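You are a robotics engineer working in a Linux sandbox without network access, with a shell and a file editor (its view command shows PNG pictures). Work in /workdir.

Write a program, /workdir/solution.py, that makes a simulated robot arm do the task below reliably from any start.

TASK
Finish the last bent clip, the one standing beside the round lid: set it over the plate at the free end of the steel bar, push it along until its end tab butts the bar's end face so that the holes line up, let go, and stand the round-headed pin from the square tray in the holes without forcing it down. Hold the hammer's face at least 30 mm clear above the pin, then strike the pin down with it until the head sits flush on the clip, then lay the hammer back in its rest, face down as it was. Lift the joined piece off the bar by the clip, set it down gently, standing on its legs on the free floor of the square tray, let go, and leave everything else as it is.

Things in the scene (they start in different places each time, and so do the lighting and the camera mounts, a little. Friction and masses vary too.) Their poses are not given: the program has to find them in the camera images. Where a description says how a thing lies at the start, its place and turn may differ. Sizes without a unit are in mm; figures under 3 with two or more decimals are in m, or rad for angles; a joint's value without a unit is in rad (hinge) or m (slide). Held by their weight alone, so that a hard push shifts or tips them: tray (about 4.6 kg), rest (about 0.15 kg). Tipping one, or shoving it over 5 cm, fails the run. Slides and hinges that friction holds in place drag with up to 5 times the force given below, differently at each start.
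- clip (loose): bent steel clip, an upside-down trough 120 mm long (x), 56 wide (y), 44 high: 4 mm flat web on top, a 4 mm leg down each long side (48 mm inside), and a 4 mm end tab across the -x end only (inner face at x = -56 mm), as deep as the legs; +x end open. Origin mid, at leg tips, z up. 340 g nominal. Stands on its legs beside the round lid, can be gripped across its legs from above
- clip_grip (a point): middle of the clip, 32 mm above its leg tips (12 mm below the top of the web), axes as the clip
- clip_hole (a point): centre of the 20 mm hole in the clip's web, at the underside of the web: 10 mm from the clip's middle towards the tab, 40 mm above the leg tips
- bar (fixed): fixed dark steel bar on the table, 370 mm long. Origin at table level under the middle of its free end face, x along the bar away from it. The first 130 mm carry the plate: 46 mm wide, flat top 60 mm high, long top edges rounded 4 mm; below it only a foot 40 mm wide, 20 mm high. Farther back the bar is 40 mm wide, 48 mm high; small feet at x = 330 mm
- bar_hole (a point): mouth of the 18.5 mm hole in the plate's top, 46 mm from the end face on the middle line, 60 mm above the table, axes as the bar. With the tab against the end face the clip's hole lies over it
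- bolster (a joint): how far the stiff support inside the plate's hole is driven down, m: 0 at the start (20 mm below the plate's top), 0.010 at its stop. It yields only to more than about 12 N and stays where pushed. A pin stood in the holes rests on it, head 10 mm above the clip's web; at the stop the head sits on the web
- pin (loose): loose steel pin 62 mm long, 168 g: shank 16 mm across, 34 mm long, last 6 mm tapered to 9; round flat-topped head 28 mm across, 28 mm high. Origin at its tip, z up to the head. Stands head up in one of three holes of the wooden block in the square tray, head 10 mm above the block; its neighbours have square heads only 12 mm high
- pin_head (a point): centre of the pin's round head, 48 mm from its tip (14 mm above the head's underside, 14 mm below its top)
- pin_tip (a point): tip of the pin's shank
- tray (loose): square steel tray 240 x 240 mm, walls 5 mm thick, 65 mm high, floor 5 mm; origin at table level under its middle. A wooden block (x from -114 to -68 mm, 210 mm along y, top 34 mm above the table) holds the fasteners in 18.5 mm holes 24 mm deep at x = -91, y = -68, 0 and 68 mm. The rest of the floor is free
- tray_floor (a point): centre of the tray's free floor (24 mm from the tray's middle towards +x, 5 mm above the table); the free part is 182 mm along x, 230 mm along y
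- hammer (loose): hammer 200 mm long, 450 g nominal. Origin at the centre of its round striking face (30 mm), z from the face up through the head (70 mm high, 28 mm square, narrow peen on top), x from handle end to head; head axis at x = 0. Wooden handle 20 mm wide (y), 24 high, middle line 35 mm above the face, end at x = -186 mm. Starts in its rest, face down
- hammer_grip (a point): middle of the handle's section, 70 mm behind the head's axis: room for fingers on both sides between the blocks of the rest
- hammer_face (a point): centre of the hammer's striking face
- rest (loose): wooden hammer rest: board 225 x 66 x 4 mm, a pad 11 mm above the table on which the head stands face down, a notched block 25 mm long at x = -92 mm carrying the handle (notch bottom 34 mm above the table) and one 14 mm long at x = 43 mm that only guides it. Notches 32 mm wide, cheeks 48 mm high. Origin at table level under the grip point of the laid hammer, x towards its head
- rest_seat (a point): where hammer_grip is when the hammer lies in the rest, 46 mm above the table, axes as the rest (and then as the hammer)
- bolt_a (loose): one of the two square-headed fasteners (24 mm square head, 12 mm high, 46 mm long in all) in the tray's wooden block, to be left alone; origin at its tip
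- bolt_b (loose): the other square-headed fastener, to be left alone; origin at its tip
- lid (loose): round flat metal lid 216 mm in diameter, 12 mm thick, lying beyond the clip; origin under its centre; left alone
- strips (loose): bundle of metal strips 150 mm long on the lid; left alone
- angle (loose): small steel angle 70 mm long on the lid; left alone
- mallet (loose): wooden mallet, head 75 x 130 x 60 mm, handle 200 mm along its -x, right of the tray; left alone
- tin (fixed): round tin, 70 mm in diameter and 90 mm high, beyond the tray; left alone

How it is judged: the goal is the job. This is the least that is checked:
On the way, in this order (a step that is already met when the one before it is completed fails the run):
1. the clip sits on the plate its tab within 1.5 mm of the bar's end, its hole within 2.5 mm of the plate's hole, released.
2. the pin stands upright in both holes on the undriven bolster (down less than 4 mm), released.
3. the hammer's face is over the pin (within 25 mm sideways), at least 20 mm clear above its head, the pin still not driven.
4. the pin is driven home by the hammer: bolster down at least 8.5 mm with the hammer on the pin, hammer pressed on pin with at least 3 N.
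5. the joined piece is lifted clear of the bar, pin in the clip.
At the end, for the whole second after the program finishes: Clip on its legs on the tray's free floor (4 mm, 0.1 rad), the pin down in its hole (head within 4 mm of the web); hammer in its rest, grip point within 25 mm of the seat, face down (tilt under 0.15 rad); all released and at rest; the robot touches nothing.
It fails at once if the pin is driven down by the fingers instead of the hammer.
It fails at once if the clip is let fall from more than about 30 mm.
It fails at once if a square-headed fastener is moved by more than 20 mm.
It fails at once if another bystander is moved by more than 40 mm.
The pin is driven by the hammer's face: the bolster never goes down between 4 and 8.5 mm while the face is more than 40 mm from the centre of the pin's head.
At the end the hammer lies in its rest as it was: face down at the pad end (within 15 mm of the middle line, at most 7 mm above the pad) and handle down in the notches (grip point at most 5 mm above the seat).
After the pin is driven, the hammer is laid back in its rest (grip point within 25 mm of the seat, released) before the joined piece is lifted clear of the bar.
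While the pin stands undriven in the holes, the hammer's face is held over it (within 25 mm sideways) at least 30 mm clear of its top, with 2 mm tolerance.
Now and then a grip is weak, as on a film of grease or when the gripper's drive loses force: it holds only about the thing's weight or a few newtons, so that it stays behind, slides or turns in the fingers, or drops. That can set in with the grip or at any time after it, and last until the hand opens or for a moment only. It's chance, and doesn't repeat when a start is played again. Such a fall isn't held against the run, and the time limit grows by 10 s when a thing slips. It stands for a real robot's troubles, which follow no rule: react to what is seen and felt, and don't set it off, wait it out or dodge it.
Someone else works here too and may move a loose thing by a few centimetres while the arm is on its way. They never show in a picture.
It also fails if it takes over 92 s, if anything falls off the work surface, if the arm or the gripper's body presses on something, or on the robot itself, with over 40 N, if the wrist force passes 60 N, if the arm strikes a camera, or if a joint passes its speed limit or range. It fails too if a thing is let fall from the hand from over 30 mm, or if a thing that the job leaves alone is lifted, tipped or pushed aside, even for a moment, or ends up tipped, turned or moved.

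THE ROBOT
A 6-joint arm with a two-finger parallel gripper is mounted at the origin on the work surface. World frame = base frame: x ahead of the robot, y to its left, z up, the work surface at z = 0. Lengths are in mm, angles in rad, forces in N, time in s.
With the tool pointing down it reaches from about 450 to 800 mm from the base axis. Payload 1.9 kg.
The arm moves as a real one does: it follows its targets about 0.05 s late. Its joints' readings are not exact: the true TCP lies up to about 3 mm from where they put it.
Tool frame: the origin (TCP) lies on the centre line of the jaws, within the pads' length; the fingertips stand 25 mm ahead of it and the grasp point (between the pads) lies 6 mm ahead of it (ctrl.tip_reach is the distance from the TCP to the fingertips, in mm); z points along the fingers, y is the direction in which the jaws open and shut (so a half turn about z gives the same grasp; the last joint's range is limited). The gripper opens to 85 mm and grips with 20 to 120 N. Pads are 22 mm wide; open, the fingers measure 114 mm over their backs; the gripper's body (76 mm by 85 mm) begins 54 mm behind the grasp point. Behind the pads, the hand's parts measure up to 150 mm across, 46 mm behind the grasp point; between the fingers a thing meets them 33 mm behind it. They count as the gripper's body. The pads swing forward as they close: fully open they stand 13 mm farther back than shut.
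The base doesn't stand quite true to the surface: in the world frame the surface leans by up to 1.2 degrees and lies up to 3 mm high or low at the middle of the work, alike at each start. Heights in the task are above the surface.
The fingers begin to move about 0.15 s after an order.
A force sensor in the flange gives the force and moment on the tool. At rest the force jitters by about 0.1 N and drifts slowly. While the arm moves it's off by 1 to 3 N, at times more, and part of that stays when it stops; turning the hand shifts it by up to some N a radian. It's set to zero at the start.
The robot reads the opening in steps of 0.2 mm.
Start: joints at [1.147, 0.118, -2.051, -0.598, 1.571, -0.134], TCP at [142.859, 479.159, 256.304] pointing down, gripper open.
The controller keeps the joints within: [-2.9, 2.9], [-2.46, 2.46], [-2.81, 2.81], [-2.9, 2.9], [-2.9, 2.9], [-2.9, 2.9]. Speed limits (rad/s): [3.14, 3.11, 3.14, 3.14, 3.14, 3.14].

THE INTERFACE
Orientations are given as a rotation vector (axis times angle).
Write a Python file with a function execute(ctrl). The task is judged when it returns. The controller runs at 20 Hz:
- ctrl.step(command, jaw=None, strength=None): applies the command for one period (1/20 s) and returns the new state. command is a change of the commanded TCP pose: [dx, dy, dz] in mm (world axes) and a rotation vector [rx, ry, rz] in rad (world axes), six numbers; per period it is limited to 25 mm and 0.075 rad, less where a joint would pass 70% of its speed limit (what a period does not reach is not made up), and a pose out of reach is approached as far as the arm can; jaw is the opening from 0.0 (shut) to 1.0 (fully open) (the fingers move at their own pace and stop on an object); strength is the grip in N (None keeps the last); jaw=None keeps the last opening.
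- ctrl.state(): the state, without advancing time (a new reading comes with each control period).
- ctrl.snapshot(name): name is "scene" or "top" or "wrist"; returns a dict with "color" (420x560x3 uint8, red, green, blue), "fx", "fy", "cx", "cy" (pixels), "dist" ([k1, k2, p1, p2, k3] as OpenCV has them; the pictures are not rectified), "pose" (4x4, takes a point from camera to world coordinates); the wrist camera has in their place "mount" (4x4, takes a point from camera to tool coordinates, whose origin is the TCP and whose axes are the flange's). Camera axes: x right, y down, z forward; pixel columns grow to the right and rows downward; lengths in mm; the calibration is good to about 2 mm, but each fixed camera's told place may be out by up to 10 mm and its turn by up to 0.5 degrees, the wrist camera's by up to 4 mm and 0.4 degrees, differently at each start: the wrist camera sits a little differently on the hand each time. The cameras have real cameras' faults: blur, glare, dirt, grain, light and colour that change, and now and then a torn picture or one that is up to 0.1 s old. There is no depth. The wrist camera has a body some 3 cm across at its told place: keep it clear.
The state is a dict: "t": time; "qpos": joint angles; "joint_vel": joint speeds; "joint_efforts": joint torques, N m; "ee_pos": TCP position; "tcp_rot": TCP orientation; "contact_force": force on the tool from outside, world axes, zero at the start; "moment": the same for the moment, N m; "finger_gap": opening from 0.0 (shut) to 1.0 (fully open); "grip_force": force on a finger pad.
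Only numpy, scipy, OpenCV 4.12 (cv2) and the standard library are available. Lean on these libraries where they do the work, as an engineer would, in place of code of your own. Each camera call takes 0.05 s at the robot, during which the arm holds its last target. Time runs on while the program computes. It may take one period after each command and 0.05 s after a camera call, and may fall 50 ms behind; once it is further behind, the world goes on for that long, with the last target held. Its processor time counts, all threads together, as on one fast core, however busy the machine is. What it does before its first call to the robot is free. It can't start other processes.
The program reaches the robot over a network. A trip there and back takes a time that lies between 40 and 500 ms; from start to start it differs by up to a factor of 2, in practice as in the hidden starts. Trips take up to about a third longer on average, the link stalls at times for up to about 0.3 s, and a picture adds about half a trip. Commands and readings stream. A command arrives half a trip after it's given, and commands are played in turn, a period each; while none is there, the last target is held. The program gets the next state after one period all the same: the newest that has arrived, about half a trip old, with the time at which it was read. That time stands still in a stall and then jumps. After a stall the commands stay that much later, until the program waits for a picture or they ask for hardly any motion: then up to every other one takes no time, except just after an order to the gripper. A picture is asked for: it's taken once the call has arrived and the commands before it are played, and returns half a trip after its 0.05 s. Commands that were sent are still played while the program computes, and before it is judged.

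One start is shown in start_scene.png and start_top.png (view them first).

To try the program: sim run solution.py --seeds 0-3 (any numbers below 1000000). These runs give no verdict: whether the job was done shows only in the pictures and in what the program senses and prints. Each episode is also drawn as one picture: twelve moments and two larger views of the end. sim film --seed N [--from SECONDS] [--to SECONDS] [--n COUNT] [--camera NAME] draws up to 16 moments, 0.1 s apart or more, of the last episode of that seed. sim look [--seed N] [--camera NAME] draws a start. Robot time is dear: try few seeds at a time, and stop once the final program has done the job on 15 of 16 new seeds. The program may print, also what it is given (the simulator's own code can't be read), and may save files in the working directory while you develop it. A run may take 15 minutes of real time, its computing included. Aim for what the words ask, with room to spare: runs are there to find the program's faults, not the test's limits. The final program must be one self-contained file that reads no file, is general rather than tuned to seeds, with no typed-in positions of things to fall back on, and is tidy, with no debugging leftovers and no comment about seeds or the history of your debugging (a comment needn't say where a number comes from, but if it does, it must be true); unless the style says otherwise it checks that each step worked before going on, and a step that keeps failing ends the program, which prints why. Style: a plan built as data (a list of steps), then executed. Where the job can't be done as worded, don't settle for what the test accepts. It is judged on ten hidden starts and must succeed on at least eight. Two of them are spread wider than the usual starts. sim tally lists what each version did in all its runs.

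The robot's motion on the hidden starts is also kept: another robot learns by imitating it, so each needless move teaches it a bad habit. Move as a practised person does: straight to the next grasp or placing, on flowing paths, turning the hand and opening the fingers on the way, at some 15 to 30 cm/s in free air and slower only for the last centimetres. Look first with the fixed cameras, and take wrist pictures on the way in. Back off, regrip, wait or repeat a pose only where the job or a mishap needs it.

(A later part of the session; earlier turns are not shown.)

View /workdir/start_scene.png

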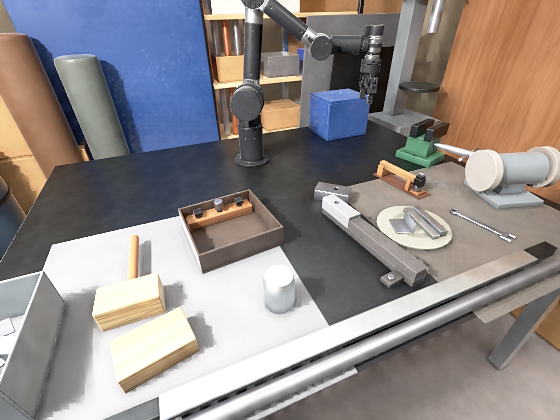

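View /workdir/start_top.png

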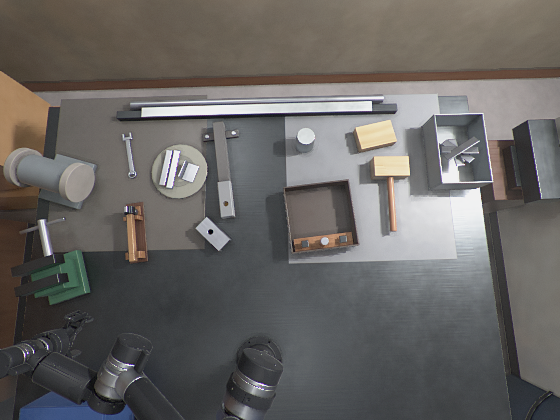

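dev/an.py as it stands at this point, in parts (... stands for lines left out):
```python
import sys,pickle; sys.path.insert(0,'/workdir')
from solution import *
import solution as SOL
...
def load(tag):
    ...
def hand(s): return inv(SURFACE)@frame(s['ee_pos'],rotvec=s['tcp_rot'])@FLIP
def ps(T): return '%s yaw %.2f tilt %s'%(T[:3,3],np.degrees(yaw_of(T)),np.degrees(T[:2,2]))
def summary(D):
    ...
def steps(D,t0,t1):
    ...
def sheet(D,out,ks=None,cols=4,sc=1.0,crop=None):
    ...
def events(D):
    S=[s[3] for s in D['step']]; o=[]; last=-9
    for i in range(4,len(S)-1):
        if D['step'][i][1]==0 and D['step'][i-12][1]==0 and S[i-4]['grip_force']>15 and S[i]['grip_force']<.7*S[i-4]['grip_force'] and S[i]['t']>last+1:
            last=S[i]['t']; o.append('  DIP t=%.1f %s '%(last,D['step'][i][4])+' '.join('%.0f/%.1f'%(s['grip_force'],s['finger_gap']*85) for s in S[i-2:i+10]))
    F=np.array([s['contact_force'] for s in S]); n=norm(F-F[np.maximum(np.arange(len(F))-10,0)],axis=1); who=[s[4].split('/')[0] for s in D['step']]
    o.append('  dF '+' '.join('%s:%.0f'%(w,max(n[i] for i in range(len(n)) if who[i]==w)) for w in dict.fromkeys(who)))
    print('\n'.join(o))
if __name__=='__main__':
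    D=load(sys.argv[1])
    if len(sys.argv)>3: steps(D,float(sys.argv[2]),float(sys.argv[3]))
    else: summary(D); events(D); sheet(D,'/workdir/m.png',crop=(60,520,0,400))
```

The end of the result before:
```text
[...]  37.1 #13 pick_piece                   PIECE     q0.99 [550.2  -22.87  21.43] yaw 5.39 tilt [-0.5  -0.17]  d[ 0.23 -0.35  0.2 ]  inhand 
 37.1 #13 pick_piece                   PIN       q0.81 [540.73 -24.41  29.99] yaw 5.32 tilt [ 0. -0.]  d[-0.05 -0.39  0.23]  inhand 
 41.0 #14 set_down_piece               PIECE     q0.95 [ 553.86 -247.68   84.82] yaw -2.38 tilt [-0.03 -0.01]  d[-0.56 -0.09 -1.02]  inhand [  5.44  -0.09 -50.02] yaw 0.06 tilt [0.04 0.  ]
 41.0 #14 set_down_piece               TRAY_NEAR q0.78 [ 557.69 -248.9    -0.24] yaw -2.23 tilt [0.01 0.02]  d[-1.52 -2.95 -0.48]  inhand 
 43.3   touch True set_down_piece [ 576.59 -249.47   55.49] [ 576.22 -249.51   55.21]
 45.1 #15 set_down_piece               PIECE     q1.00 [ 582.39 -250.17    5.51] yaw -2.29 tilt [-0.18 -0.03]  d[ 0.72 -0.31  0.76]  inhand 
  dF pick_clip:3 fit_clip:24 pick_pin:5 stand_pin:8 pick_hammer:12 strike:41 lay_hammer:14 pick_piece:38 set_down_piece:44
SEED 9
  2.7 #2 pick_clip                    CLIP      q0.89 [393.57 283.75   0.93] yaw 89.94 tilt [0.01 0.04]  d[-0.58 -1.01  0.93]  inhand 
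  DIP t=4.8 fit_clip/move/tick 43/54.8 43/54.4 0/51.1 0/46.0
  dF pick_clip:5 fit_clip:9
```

```bash
cd /workdir; python3 dev/an.py a_9 4.0 5 | cut -c1-130; python3 dev/an.py a_2 28.1 29.2 | cut -c1-130;echo; python3 dev/an.py a_8 28.3 29.4 | cut -c1-130;echo; python3 dev/an.py a_8 38.0 39.0 | cut -c1-130; echo; python3 dev/an.py a_8 43.0 43.8 | cut -c1-130; echo; python3 dev/an.py a_8 8.8 10.8 | cut -c1-130;echo;  python3 dev/an.py a_2 32.4 33.4 | cut -c1-130; python3 -c "
exec(open('dev/an.py').read().split('if __name__')[0])
o=[]
for s in (3,8,2):
  D=load('a_%d'%s); sheet(D,'m.png',[6,8,9,10],4,2.5,(170,340,70,340)); o.append(cv2.imread('m.png'))
cv2.imwrite('m.png',np.vstack(o))"
```

View /workdir/m.png

View /workdir/m8.png

```text
4.00 [393.58 279.6   44.73] [-0.33 -0.46  0.01] F [ 0.77  1.03 -0.91] M [ 0.01 -0.01  0.01] gap 75.9 gf 0 pick_clip/grip/tick
4.03 [393.58 279.6   44.73] [-0.41 -0.38 -0.01] F [ 0.42  1.16 -0.77] M [-0.01 -0.    0.01] gap 75.9 gf 0 pick_clip/grip/tick
4.10 [393.58 279.6   44.73] [-0.51 -0.23 -0.  ] F [ 0.79  1.21 -1.25] M [ 0.   -0.01 -0.01] gap 73.6 gf 0 pick_clip/grip/tick
4.13 [393.58 279.6   44.73] [-0.53 -0.16  0.02] F [ 0.77  1.24 -1.3 ] M [ 0.01 -0.02 -0.  ] gap 69.2 gf 0 pick_clip/grip/tick
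4.20 [393.58 279.6   44.73] [-0.57 -0.11  0.01] F [ 0.47  1.23 -1.51] M [ 0.01 -0.01 -0.  ] gap 59.7 gf 0 pick_clip/grip/tick
4.25 [393.58 279.6   44.73] [-0.33  0.07  0.27] F [-0.44  0.45  4.39] M [ 0.02 -0.02  0.  ] gap 55.0 gf 46 pick_clip/grip/tick
4.28 [393.58 279.6   44.73] [-0.21  0.16  0.34] F [ 0.24  1.11 -4.81] M [-0.02 -0.   -0.  ] gap 55.0 gf 45 pick_clip/grip/tick
4.35 [393.58 279.6   44.73] [-0.22  0.16  0.34] F [ 0.77  1.17 -4.31] M [ 0.01 -0.01 -0.  ] gap 55.0 gf 45 pick_clip/grip/tick
4.40 [393.58 279.6   45.02] [-0.2   0.16  0.05] F [ 0.24  1.6  -4.58] M [ 0.01 -0.02 -0.01] gap 55.0 gf 45 fit_clip/move/tick
4.45 [393.58 279.6   45.9 ] [-0.15  0.19 -0.76] F [-0.12  0.28  0.54] M [-0.11 -0.03 -0.03] gap 55.0 gf 45 fit_clip/move/tick
4.50 [393.58 279.59  47.65] [-0.08  0.24 -2.47] F [-0.27  0.63 -1.45] M [-0.05 -0.   -0.03] gap 55.0 gf 45 fit_clip/move/tick
4.54 [393.58 279.58  50.56] [-0.05  0.26 -5.27] F [ 0.67  0.86 -3.3 ] M [-0.05 -0.09 -0.02] gap 55.0 gf 45 fit_clip/move/tick
4.58 [393.58 279.57  54.65] [-0.16  0.22 -8.96] F [ 0.28  1.05 -4.42] M [-0.01 -0.03 -0.02] gap 55.0 gf 44 fit_clip/move/tick
4.65 [393.58 279.55  59.9 ] [ -0.41   0.11 -12.06] F [ 0.09  0.87 -5.06] M [-0.02 -0.   -0.01] gap 55.0 gf 43 fit_clip/move/tick
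4.70 [393.59 279.53  66.02] [ -0.2    0.23 -14.54] F [ 0.14  0.11 -5.65] M [-0.01 -0.02 -0.03] gap 54.8 gf 43 fit_clip/move/tick
4.74 [393.59 279.51  72.73] [  0.11   0.41 -17.02] F [ 0.2   0.27 -4.99] M [-0.01 -0.02 -0.02] gap 54.8 gf 43 fit_clip/move/tick
4.79 [393.59 279.49  79.73] [  0.44   0.62 -17.94] F [-0.18  1.44 -4.22] M [-0.   -0.02 -0.03] gap 54.4 gf 43 fit_clip/move/tick
4.85 [393.73 279.29  86.53] [  0.68   0.89 -16.66] F [2.27 2.82 0.06] M [ 0.16 -0.16 -0.01] gap 51.1 gf 0 fit_clip/move/tick
4.88 [394.19 278.68  92.87] [  0.19   1.6  -18.08] F [0.6 0.6 0.8] M [-0.05 -0.02 -0.01] gap 46.0 gf 0 fit_clip/move/tick
28.15 [457.01 120.04 182.67] [ 0.46 -0.14  6.84] F [-3.66 -0.11 -4.75] M [ 0.09  0.07 -0.04] gap 18.3 gf 117 strike/move/tick
28.18 [457.1  119.99 171.42] [ 0.32 -0.1  18.04] F [-3.43 -0.49 -2.96] M [ 0.07  0.01 -0.05] gap 18.3 gf 117 strike/move/tick
28.23 [457.22 119.93 157.3 ] [ 0.14  0.11 30.26] F [-3.61 -0.82 -3.16] M [ 0.08  0.02 -0.04] gap 18.3 gf 117 strike/move/tick
28.30 [457.33 119.87 143.17] [ 1.09  0.6  37.37] F [-4.6  -1.01 -0.92] M [ 0.06  0.06 -0.03] gap 18.3 gf 117 strike/move/tick
28.35 [457.4  119.83 134.67] [ 1.93  1.08 34.42] F [-3.36 -1.14  0.04] M [ 0.08 -0.01 -0.02] gap 18.3 gf 117 strike/move/tick
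28.36 [457.42 119.82 131.8 ] [ 1.91  1.13 34.88] F [-3.39 -1.03 -0.64] M [ 0.09 -0.01 -0.02] gap 18.3 gf 117 strike/move/tick
28.45 [457.42 119.82 131.8 ] [-0.47  0.98  7.08] F [-2.08  1.84 10.96] M [ 0.18 -0.87  0.1 ] gap 18.3 gf 120 strike/wait/tick
28.49 [457.42 119.82 131.8 ] [-0.69  0.93  1.68] F [-14.51   4.73  43.02] M [-0.49  0.26 -0.17] gap 18.3 gf 125 strike/wait/tick
28.55 [457.42 119.82 131.8 ] [0.98 0.93 2.55] F [-6.42 -2.64 14.35] M [-0.8  -0.06 -0.17] gap 18.3 gf 120 strike/wait/tick
28.59 [457.42 119.82 131.8 ] [1.18 0.92 2.62] F [-6.64 -1.48 11.93] M [-0.48  0.04 -0.14] gap 18.3 gf 120 strike/wait/tick
28.65 [457.42 119.82 131.8 ] [1.19 0.91 2.63] F [-6.17 -1.69 12.18] M [-0.5   0.05 -0.12] gap 18.3 gf 120 strike/wait/tick
28.70 [457.42 119.82 131.8 ] [1.17 0.92 2.62] F [-6.64 -1.95 12.43] M [-0.5   0.05 -0.12] gap 18.3 gf 120 strike/wait/tick
28.75 [457.42 119.82 132.34] [1.19 0.91 2.1 ] F [-6.34 -1.4  12.18] M [-0.5   0.04 -0.12] gap 18.3 gf 120 strike/move/tick
28.80 [457.42 119.81 133.86] [1.19 0.92 0.57] F [-6.32 -1.83 12.24] M [-0.49  0.03 -0.12] gap 18.3 gf 120 strike/move/tick
28.85 [457.42 119.8  136.36] [ 1.2   0.93 -1.91] F [-5.98 -1.52 11.92] M [-0.5   0.02 -0.12] gap 18.3 gf 120 strike/move/tick
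28.90 [457.42 119.79 139.84] [ 1.01  0.91 -5.09] F [-2.72 -0.83  2.41] M [-0.14 -0.5   0.01] gap 18.3 gf 118 strike/move/tick
28.95 [457.42 119.77 143.76] [-0.28  0.79 -8.69] F [-3.04 -0.96 -0.65] M [-0.03 -0.34  0.  ] gap 18.3 gf 118 strike/move/tick
29.00 [457.42 119.76 147.67] [ -2.24   0.7  -11.63] F [-4.26 -1.   -5.88] M [ 0.11  0.12 -0.03] gap 18.3 gf 117 strike/move/tick
29.05 [457.42 119.74 151.05] [ -3.38   0.72 -12.28] F [-4.25 -1.43 -5.33] M [ 0.09  0.12 -0.04] gap 18.3 gf 117 strike/move/tick
29.08 [457.42 119.73 153.44] [ -3.39   0.73 -11.9 ] F [-3.85 -1.8  -5.33] M [ 0.08  0.08 -0.04] gap 18.3 gf 117 strike/move/tick
29.15 [457.42 119.73 154.86] [-2.72  0.81 -7.26] F [-3.89 -1.13 -3.66] M [ 0.08  0.05 -0.02] gap 18.3 gf 117 strike/move/tick
29.20 [457.42 119.73 155.3 ] [-2.09  0.8  -3.83] F [-4.55 -1.59 -3.53] M [ 0.1   0.05 -0.03] gap 18.3 gf 117 strike/move/tick

28.35 [509.54  17.38 182.98] [-0.33  1.03  5.92] F [ 1.72 14.5  -4.87] M [ 0.11  0.09 -0.03] gap 18.0 gf 117 strike/move/tick
28.40 [509.46  17.35 171.73] [-0.14  1.02 17.17] F [ 1.57 14.46 -2.97] M [ 0.11  0.07 -0.02] gap 18.0 gf 117 strike/move/tick
28.45 [509.36  17.32 157.02] [ 1.31  0.94 30.55] F [ 1.46 14.27 -2.66] M [ 0.12  0.18 -0.05] gap 18.0 gf 117 strike/move/tick
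28.50 [509.26  17.28 142.32] [ 3.98  0.18 40.14] F [ 3.1  15.13 -2.35] M [ 0.11 -0.08 -0.01] gap 18.0 gf 117 strike/move/tick
28.55 [509.2   17.26 133.24] [ 4.78 -1.11 38.35] F [ 2.94 14.01 -3.44] M [ 0.06  0.04 -0.02] gap 18.0 gf 117 strike/move/tick
28.61 [509.17  17.25 129.79] [ 3.97 -2.05 23.54] F [ 3.29 14.5  -4.8 ] M [ 0.12 -0.02 -0.01] gap 18.0 gf 117 strike/move/tick
28.65 [509.17  17.25 129.79] [ 2.43 -2.23 10.7 ] F [ 2.74 16.86 15.65] M [-0.2  -0.45 -0.01] gap 18.0 gf 120 strike/wait/tick
28.70 [509.17  17.25 129.79] [ 2.69 -2.29  2.66] F [-2.67 17.67 33.76] M [-0.65 -0.18 -0.14] gap 18.0 gf 125 strike/wait/tick
28.75 [509.17  17.25 129.79] [ 4.21 -2.78  2.15] F [-3.95 16.95 33.84] M [-1.04  0.11 -0.22] gap 18.0 gf 125 strike/wait/tick
28.80 [509.17  17.25 129.79] [ 4.32 -2.88  2.75] F [-0.69 12.87 18.24] M [-1.02 -0.06 -0.18] gap 18.0 gf 122 strike/wait/tick
28.83 [509.17  17.25 129.79] [ 4.3  -2.89  3.  ] F [ 1.22 12.63 12.53] M [-0.91 -0.27 -0.11] gap 18.0 gf 121 strike/wait/tick
28.90 [509.17  17.25 129.79] [ 4.18 -2.87  3.05] F [ 2.84 12.43 10.95] M [-0.87 -0.62 -0.03] gap 18.0 gf 121 strike/wait/tick
28.95 [509.17  17.25 130.33] [ 4.18 -2.86  2.51] F [ 2.89 12.7  10.97] M [-0.87 -0.62 -0.04] gap 18.0 gf 121 strike/move/tick
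28.99 [509.17  17.24 131.85] [ 4.17 -2.87  0.99] F [ 2.89 12.42 11.06] M [-0.86 -0.63 -0.04] gap 18.0 gf 121 strike/move/tick
29.05 [509.17  17.23 134.35] [ 4.1  -2.84 -1.49] F [ 4.04 12.24 10.54] M [-0.82 -0.78 -0.01] gap 18.0 gf 121 strike/move/tick
29.10 [509.17  17.22 137.83] [ 3.65 -2.77 -4.78] F [ 4.15 13.66  7.73] M [-0.53 -0.75  0.04] gap 18.0 gf 120 strike/move/tick
29.14 [509.17  17.2  141.75] [ 2.77 -2.64 -8.37] F [ 3.64 13.68  3.08] M [-0.26 -0.44  0.02] gap 18.0 gf 120 strike/move/tick
29.19 [509.17  17.18 145.66] [  1.11  -2.46 -11.6 ] F [ 2.48 15.03 -5.24] M [ 0.14  0.06 -0.02] gap 18.0 gf 119 strike/move/tick
29.25 [509.17  17.17 149.04] [ -1.    -2.23 -12.87] F [ 1.15 14.16 -6.97] M [ 0.21  0.2  -0.03] gap 18.0 gf 119 strike/move/tick
29.29 [509.17  17.16 151.43] [ -1.57  -2.12 -12.11] F [ 1.55 15.25 -6.93] M [ 0.18  0.2  -0.05] gap 18.0 gf 119 strike/move/tick
29.36 [509.17  17.16 152.85] [-1.06 -1.9  -7.17] F [ 2.18 14.6  -6.4 ] M [ 0.15  0.13 -0.04] gap 18.0 gf 119 strike/move/tick
29.40 [509.17  17.15 153.29] [-0.43 -1.71 -3.9 ] F [ 2.21 13.76 -5.49] M [ 0.15  0.11 -0.05] gap 18.0 gf 119 strike/move/tick

38.03 [543.72 -23.44  74.93] [ 0.29 -0.95  6.33] F [-2.95  9.2  -0.09] M [-0.01  0.01 -0.12] gap 75.9 gf 0 pick_piece/move/tick
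38.07 [543.73 -23.44  73.68] [ 0.16 -0.89  5.13] F [-2.63  9.33  0.73] M [-0.01  0.01 -0.1 ] gap 75.9 gf 0 pick_piece/move/tick
38.13 [543.73 -23.43  73.05] [-0.08 -0.6   2.08] F [-2.32  8.34  0.29] M [-0.    0.01 -0.11] gap 75.9 gf 0 pick_piece/move/tick
38.17 [543.73 -23.43  72.85] [-0.17 -0.43  0.97] F [-2.71  8.34 -0.6 ] M [-0.01  0.01 -0.1 ] gap 75.9 gf 0 pick_piece/move/tick
38.22 [543.73 -23.43  72.85] [-0.12 -0.28  0.34] F [-3.33  8.3  -0.33] M [-0.    0.02 -0.1 ] gap 75.9 gf 0 pick_piece/grip/tick
38.27 [543.73 -23.43  72.85] [ 0.09 -0.15  0.22] F [-2.96  8.32  0.25] M [-0.01  0.01 -0.1 ] gap 75.9 gf 0 pick_piece/grip/tick
38.33 [543.73 -23.43  72.85] [ 0.2  -0.06  0.34] F [-3.14  9.01  0.23] M [-0.    0.01 -0.11] gap 75.9 gf 0 pick_piece/grip/tick
38.38 [543.73 -23.43  72.85] [0.2  0.   0.34] F [-3.02  8.67  0.28] M [ 0.    0.01 -0.11] gap 75.9 gf 0 pick_piece/grip/tick
38.42 [543.73 -23.43  72.85] [0.16 0.07 0.33] F [-3.07  8.69  0.11] M [-0.01  0.01 -0.1 ] gap 75.4 gf 0 pick_piece/grip/tick
38.47 [543.73 -23.43  72.85] [0.12 0.1  0.29] F [-2.94  8.54  0.  ] M [-0.01  0.01 -0.1 ] gap 70.3 gf 0 pick_piece/grip/tick
38.52 [543.73 -23.43  72.85] [0.06 0.12 0.24] F [-3.21  8.68  0.  ] M [-0.01 -0.   -0.11] gap 62.0 gf 0 pick_piece/grip/tick
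38.58 [543.73 -23.43  72.85] [0.13 0.09 0.37] F [-16.9    9.25  35.62] M [ 0.13  2.46 -0.1 ] gap 55.0 gf 33 pick_piece/grip/tick
38.62 [543.73 -23.43  72.85] [0.15 0.08 0.51] F [-13.85   9.13  16.01] M [ 0.17  2.07 -0.13] gap 54.8 gf 44 pick_piece/grip/tick
38.68 [543.73 -23.43  72.85] [0.15 0.09 0.51] F [-13.33   9.51  15.53] M [ 0.2   2.05 -0.11] gap 54.8 gf 44 pick_piece/grip/tick
38.73 [543.73 -23.43  73.05] [0.15 0.07 0.3 ] F [-13.5    9.38  15.17] M [ 0.2   2.06 -0.11] gap 54.8 gf 44 set_down_piece/move/ti
38.77 [543.73 -23.44  73.68] [ 0.14  0.09 -0.35] F [-13.58   9.6   15.53] M [ 0.21  2.04 -0.13] gap 54.8 gf 44 set_down_piece/move
38.83 [543.72 -23.44  74.93] [ 0.14  0.11 -1.6 ] F [-13.53   9.14  15.33] M [ 0.2   2.04 -0.12] gap 54.8 gf 44 set_down_piece/move
38.88 [543.71 -23.46  77.01] [ 0.16  0.1  -3.67] F [-12.55   9.17  12.52] M [ 0.19  1.86 -0.11] gap 54.8 gf 44 set_down_piece/move
38.92 [543.69 -23.47  79.93] [ 0.11  0.15 -6.44] F [-2.59  8.53 -4.58] M [-0.02  0.01 -0.11] gap 54.8 gf 43 set_down_piece/move/ti
38.98 [543.68 -23.49  83.68] [-0.3   0.23 -9.82] F [-2.65  8.95 -5.61] M [-0.01 -0.   -0.11] gap 54.8 gf 43 set_down_piece/move/ti

43.02 [ 576.23 -249.7    55.84] [-0.14  0.25  2.13] F [-2.28  9.9  -5.28] M [-0.01  0.   -0.11] gap 54.8 gf 44 et_down_piece/touch
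43.08 [ 576.23 -249.7    55.54] [-0.13  0.26  2.13] F [-2.41  9.63 -5.59] M [-0.01 -0.01 -0.1 ] gap 54.8 gf 44 et_down_piece/touch
43.12 [ 576.23 -249.69   55.24] [-0.15  0.25  2.16] F [-2.14  9.1  -4.9 ] M [-0.02 -0.01 -0.1 ] gap 54.8 gf 44 et_down_piece/touch
43.18 [ 576.23 -249.69   54.94] [-0.02  0.19  2.29] F [-3.01  9.75 -0.49] M [ 0.22  0.11 -0.08] gap 54.8 gf 44 et_down_piece/touch
43.21 [ 576.23 -249.69   54.64] [0.06 0.16 2.59] F [-3.23  9.78 -0.16] M [ 0.22  0.1  -0.09] gap 54.8 gf 44 et_down_piece/touch/ti
43.27 [ 576.23 -249.69   54.36] [0.21 0.05 2.86] F [-3.9  10.27  3.09] M [ 0.37  0.23 -0.08] gap 54.8 gf 45 et_down_piece/touch/ti
43.33 [ 576.23 -249.7    56.96] [0.35 0.01 0.23] F [-4.4  10.37  6.12] M [ 0.52  0.35 -0.07] gap 54.8 gf 45 et_down_piece/touch/ti
43.38 [ 576.23 -249.7    56.96] [ 0.45 -0.06  0.22] F [-4.85 10.59  8.55] M [ 0.63  0.42 -0.05] gap 54.8 gf 45 _down_piece/release
43.42 [ 576.23 -249.7    56.96] [ 0.59 -0.11  0.22] F [-5.15 10.87 10.26] M [ 0.72  0.5  -0.05] gap 54.8 gf 46 _down_piece/release
43.47 [ 576.23 -249.7    56.96] [ 0.67 -0.18  0.19] F [-5.49 11.13 12.  ] M [ 0.79  0.56 -0.04] gap 54.8 gf 46 _down_piece/release
43.52 [ 576.23 -249.7    56.96] [ 0.82 -0.26  0.21] F [-6.25 11.26 13.97] M [ 0.88  0.64 -0.03] gap 54.8 gf 46 _down_piece/release
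43.58 [ 576.23 -249.7    56.96] [ 0.87 -0.29  0.21] F [-6.18 11.02 13.97] M [ 0.88  0.63 -0.03] gap 54.8 gf 46 _down_piece/release
43.63 [ 576.23 -249.7    56.96] [ 0.79 -0.24  0.31] F [-2.09  8.77  1.37] M [ 0.07 -0.17 -0.13] gap 54.8 gf 45 _down_piece/release
43.67 [ 576.23 -249.7    56.96] [ 0.77 -0.22  0.29] F [-1.33  8.26  4.09] M [-0.02 -0.26 -0.13] gap 54.8 gf 45 _down_piece/release
43.73 [ 576.23 -249.7    56.96] [ 0.73 -0.2   0.25] F [-0.65  7.8   7.32] M [-0.03 -0.35 -0.15] gap 54.8 gf 45 _down_piece/release
43.77 [ 576.23 -249.7    56.96] [ 0.24  0.06 -0.34] F [-2.    9.3   1.35] M [-0.04 -0.03 -0.11] gap 60.6 gf 0 _down_piece/release/

8.82 [538.5  -23.77  64.74] [ 0.16 -0.    1.01] F [-3.69 15.72 -2.18] M [1.43 0.15 0.16] gap 55.0 gf 45 fit_clip/touch/tick
8.88 [538.5  -23.77  64.44] [0.2  0.02 0.99] F [-3.39 16.14 -1.99] M [1.51 0.12 0.14] gap 55.0 gf 45 fit_clip/touch/tick
8.93 [538.5  -23.77  64.14] [0.23 0.   1.07] F [-3.52 16.44 -2.37] M [1.54 0.12 0.12] gap 55.0 gf 45 fit_clip/touch/tick
8.98 [538.49 -23.77  63.84] [0.23 0.01 1.03] F [-3.63 16.48 -1.3 ] M [1.57 0.15 0.12] gap 55.0 gf 45 fit_clip/touch/tick
9.03 [538.49 -23.77  63.54] [0.3  0.   1.12] F [-4.62 16.73  0.26] M [1.71 0.26 0.16] gap 55.0 gf 45 fit_clip/touch/tick
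9.08 [538.49 -23.76  63.24] [0.42 0.02 1.3 ] F [-5.13 17.71  1.81] M [1.93 0.26 0.15] gap 55.0 gf 45 fit_clip/touch/tick
9.13 [538.49 -23.77  64.28] [0.53 0.02 0.15] F [-4.85 17.81  2.8 ] M [2.14 0.29 0.16] gap 55.0 gf 45 fit_clip/touch/tick
9.18 [538.52 -23.77  64.3 ] [ 0.59  0.01 -0.01] F [-5.98 18.99  4.16] M [2.35 0.29 0.16] gap 55.0 gf 46 fit_clip/touch/tick
9.23 [538.65 -23.75  64.35] [ 0.51 -0.   -0.11] F [-5.65 19.28  3.71] M [2.39 0.16 0.17] gap 55.0 gf 46 fit_clip/touch/tick
9.28 [538.92 -23.73  64.42] [ 0.23 -0.02 -0.18] F [-5.62 19.48  3.79] M [2.42 0.17 0.17] gap 55.0 gf 46 fit_clip/touch/tick
9.32 [539.37 -23.69  64.52] [-0.21 -0.06 -0.28] F [-5.52 19.24  3.85] M [2.41 0.16 0.16] gap 55.0 gf 46 fit_clip/touch/tick
9.39 [539.96 -23.63  64.61] [-0.79 -0.11 -0.35] F [-5.57 19.16  3.85] M [2.42 0.17 0.16] gap 55.0 gf 46 fit_clip/touch/tick
9.43 [540.65 -23.57  64.7 ] [-1.5  -0.2  -0.47] F [-5.72 19.48  3.57] M [2.4  0.16 0.17] gap 55.0 gf 46 fit_clip/touch/tick
9.48 [541.38 -23.5   64.77] [-2.22 -0.25 -0.51] F [-5.42 19.24  4.04] M [2.38 0.14 0.17] gap 55.0 gf 46 fit_clip/touch/tick
9.53 [542.07 -23.43  64.81] [-2.8  -0.29 -0.59] F [-6.53 17.49  4.12] M [1.97 0.25 0.14] gap 55.0 gf 46 fit_clip/touch/tick
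9.55 [542.67 -23.38  64.83] [-3.27 -0.34 -0.59] F [-6.59 18.09  3.64] M [2.01 0.24 0.11] gap 55.0 gf 46 fit_clip/touch/tick
9.63 [543.14 -23.33  64.83] [-2.73 -0.3  -0.29] F [-5.76 18.    0.69] M [ 2.05  0.32 -0.03] gap 55.0 gf 45 fit_clip/touch/tick
9.68 [543.51 -23.29  64.82] [-2.55 -0.28 -0.14] F [-6.1  18.06 -0.03] M [ 2.01  0.4  -0.07] gap 55.0 gf 45 fit_clip/touch/tick
9.73 [543.83 -23.26  64.82] [-2.4  -0.27 -0.14] F [-5.49 17.44 -0.3 ] M [1.97 0.39 0.  ] gap 55.0 gf 45 fit_clip/touch/tick
9.78 [544.13 -23.24  64.81] [-2.23 -0.25 -0.14] F [-5.59 17.61  0.42] M [ 2.02  0.39 -0.04] gap 55.0 gf 45 fit_clip/touch/tick
9.82 [544.43 -23.21  64.81] [-2.19 -0.26 -0.15] F [-5.54 17.63  0.57] M [ 2.04  0.39 -0.02] gap 55.0 gf 45 fit_clip/touch/tick
9.89 [544.72 -23.18  64.81] [-2.06 -0.24 -0.16] F [-5.89 17.94  0.22] M [ 2.02  0.38 -0.02] gap 55.0 gf 45 fit_clip/touch/tick
9.93 [545.02 -23.15  64.8 ] [-2.12 -0.26 -0.16] F [-5.9  18.04  0.45] M [ 2.01  0.38 -0.02] gap 55.0 gf 45 fit_clip/touch/tick
9.98 [545.32 -23.12  64.8 ] [-2.15 -0.24 -0.17] F [-6.12 17.42 -0.12] M [ 2.02  0.38 -0.02] gap 55.0 gf 45 fit_clip/touch/tick
10.04 [545.62 -23.09  64.8 ] [-2.09 -0.24 -0.15] F [-6.47 17.96 -0.32] M [ 2.01  0.38 -0.03] gap 55.0 gf 45 fit_clip/touch/tick
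10.07 [545.92 -23.07  64.79] [-2.18 -0.26 -0.15] F [-6.89 18.    0.2 ] M [ 2.02  0.38 -0.02] gap 55.0 gf 45 fit_clip/touch/tick
10.14 [546.22 -23.04  64.79] [-2.07 -0.25 -0.13] F [-6.4  17.8   0.61] M [ 2.02  0.4  -0.02] gap 55.0 gf 45 fit_clip/touch/tick
10.18 [546.52 -23.01  64.79] [-2.12 -0.26 -0.15] F [-7.11 17.67  0.25] M [ 2.02  0.39 -0.02] gap 55.0 gf 45 fit_clip/touch/tick
10.24 [546.82 -22.98  64.78] [-2.07 -0.24 -0.13] F [-6.43 17.87  0.09] M [ 2.02  0.38 -0.03] gap 55.0 gf 45 fit_clip/touch/tick
10.28 [547.11 -22.95  64.78] [-2.17 -0.27 -0.14] F [-6.57 18.01  0.61] M [ 2.02  0.4  -0.02] gap 55.0 gf 45 fit_clip/touch/tick
10.33 [547.41 -22.93  64.78] [-2.1  -0.25 -0.14] F [-6.34 17.58  0.22] M [ 2.02  0.38 -0.02] gap 55.0 gf 45 fit_clip/touch/tick
10.39 [547.68 -22.9   64.77] [-2.16 -0.26 -0.21] F [-13.09  17.53   4.24] M [ 1.99  1.53 -0.01] gap 55.0 gf 46 fit_clip/touch/tick
10.43 [547.92 -22.88  64.77] [-2.36 -0.29 -0.3 ] F [-15.07  17.07   6.78] M [1.93 1.78 0.03] gap 55.0 gf 46 fit_clip/touch/tick
10.48 [545.87 -23.07  64.77] [-0.28 -0.1  -0.4 ] F [-18.5   16.57   8.41] M [1.93 2.3  0.04] gap 55.0 gf 46 fit_clip/touch/tick
10.53 [545.87 -23.07  64.77] [-0.28 -0.1  -0.48] F [-21.71  16.54  10.68] M [1.91 2.76 0.05] gap 55.0 gf 46 fit_clip/release/tick
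10.58 [545.87 -23.07  64.77] [-0.27 -0.08 -0.52] F [-22.45  16.3   11.79] M [1.88 2.91 0.07] gap 55.0 gf 46 fit_clip/release/tick
10.63 [545.87 -23.07  64.77] [-0.33 -0.09 -0.53] F [-9.29 15.21  6.93] M [1.61 0.52 0.04] gap 55.0 gf 46 fit_clip/release/tick
10.68 [545.87 -23.07  64.77] [-0.33 -0.08 -0.52] F [-10.85  15.11   6.54] M [1.64 0.82 0.05] gap 55.0 gf 46 fit_clip/release/tick
10.73 [545.87 -23.07  64.77] [-0.32 -0.08 -0.52] F [-10.92  15.22   6.29] M [1.63 0.83 0.04] gap 55.0 gf 46 fit_clip/release/tick
10.78 [545.87 -23.07  64.77] [-0.38 -0.64 -0.52] F [-2.45  9.53  0.51] M [ 0.05 -0.02 -0.1 ] gap 60.8 gf 0 fit_clip/release/tick

32.44 [445.49 486.54  82.28] [-0.43  0.3   6.96] F [-3.19 -1.67 -2.94] M [-0.05 -0.03 -0.07] gap 18.3 gf 117 lay_hammer/touch/tick
32.48 [445.43 486.55  78.78] [-0.01  0.59  8.73] F [-3.04 -1.67 -2.74] M [ 0.03 -0.04 -0.05] gap 18.3 gf 111 lay_hammer/touch/tick
32.48 [445.37 486.55  75.31] [ 0.05  0.59 12.19] F [-3.04 -1.67 -2.74] M [ 0.03 -0.04 -0.05] gap 18.3 gf 111 lay_hammer/touch/tick
32.59 [445.32 486.55  72.01] [0.82 1.24 8.76] F [-2.44 -2.35 -4.96] M [ 0.    0.05 -0.05] gap 18.1 gf 120 lay_hammer/touch/tick
32.63 [445.26 486.56  69.  ] [0.73 1.13 9.99] F [-2.89 -2.58 -4.35] M [-0.02  0.12 -0.04] gap 18.1 gf 120 lay_hammer/touch/tick
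32.67 [445.22 486.56  66.43] [ 0.86  1.19 11.15] F [-2.23 -1.23 -3.8 ] M [-0.02  0.1  -0.04] gap 18.1 gf 120 lay_hammer/touch/tick
32.73 [445.19 486.56  64.39] [ 1.08  1.37 10.3 ] F [-2.59 -1.57 -3.75] M [ 0.02  0.06 -0.03] gap 18.1 gf 120 lay_hammer/touch/tick
32.78 [445.16 486.56  62.89] [0.88 1.13 8.31] F [-1.41 -2.04 -4.11] M [-0.01  0.08 -0.03] gap 18.1 gf 120 lay_hammer/touch/tick
32.84 [445.14 486.56  61.88] [0.36 0.67 5.23] F [-3.12 -0.45 -4.71] M [-0.03  0.1  -0.02] gap 18.1 gf 120 lay_hammer/touch/tick
32.88 [445.13 486.56  61.25] [0.07 0.42 3.55] F [-4.31 -1.97 -2.  ] M [-0.05  0.23 -0.02] gap 18.1 gf 121 lay_hammer/touch/tick
32.94 [445.12 486.56  60.85] [0.61 0.85 3.17] F [-3.82 -3.28  6.9 ] M [-0.18 -0.19 -0.09] gap 18.1 gf 122 lay_hammer/touch/tick
32.99 [445.12 486.55  63.71] [0.88 1.14 0.19] F [-4.61 -2.84  7.72] M [-0.14 -0.14 -0.08] gap 18.1 gf 122 lay_hammer/touch/tick
33.04 [445.12 486.55  63.71] [0.99 1.25 0.1 ] F [-4.66 -2.6   8.71] M [-0.16 -0.16 -0.09] gap 18.1 gf 122 lay_hammer/release/tick
33.09 [445.12 486.55  63.71] [1.06 1.29 0.09] F [-4.06 -2.38  8.2 ] M [-0.11 -0.25 -0.08] gap 18.1 gf 122 lay_hammer/release/tick
33.14 [445.12 486.55  63.71] [1.18 1.32 0.56] F [-1.08 -2.26  0.64] M [-0.03 -0.41 -0.05] gap 18.1 gf 121 lay_hammer/release/tick
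33.19 [445.12 486.55  63.71] [0.95 1.2  0.44] F [-1.85 -0.85  2.26] M [ 0.29 -0.44  0.02] gap 18.1 gf 121 lay_hammer/release/tick
33.23 [445.12 486.55  63.71] [0.87 1.11 0.34] F [-2.03 -0.99  4.09] M [ 0.34 -0.62  0.02] gap 18.1 gf 122 lay_hammer/release/tick
33.29 [445.12 486.55  63.71] [ 0.5  0.8 -0.2] F [-2.73 -1.81  0.09] M [-0.   -0.02 -0.05] gap 24.0 gf 0 lay_hammer/release/tick
33.34 [445.13 486.55  64.  ] [ 0.21  0.53 -0.9 ] F [-2.64 -1.59  0.05] M [-0.02 -0.03 -0.04] gap 31.4 gf 0 lay_hammer/move/tick
33.39 [445.14 486.55  64.87] [ 0.1   0.46 -1.78] F [-2.28 -1.46  0.32] M [-0.01 -0.03 -0.05] gap 38.8 gf 0 lay_hammer/move/tick
```

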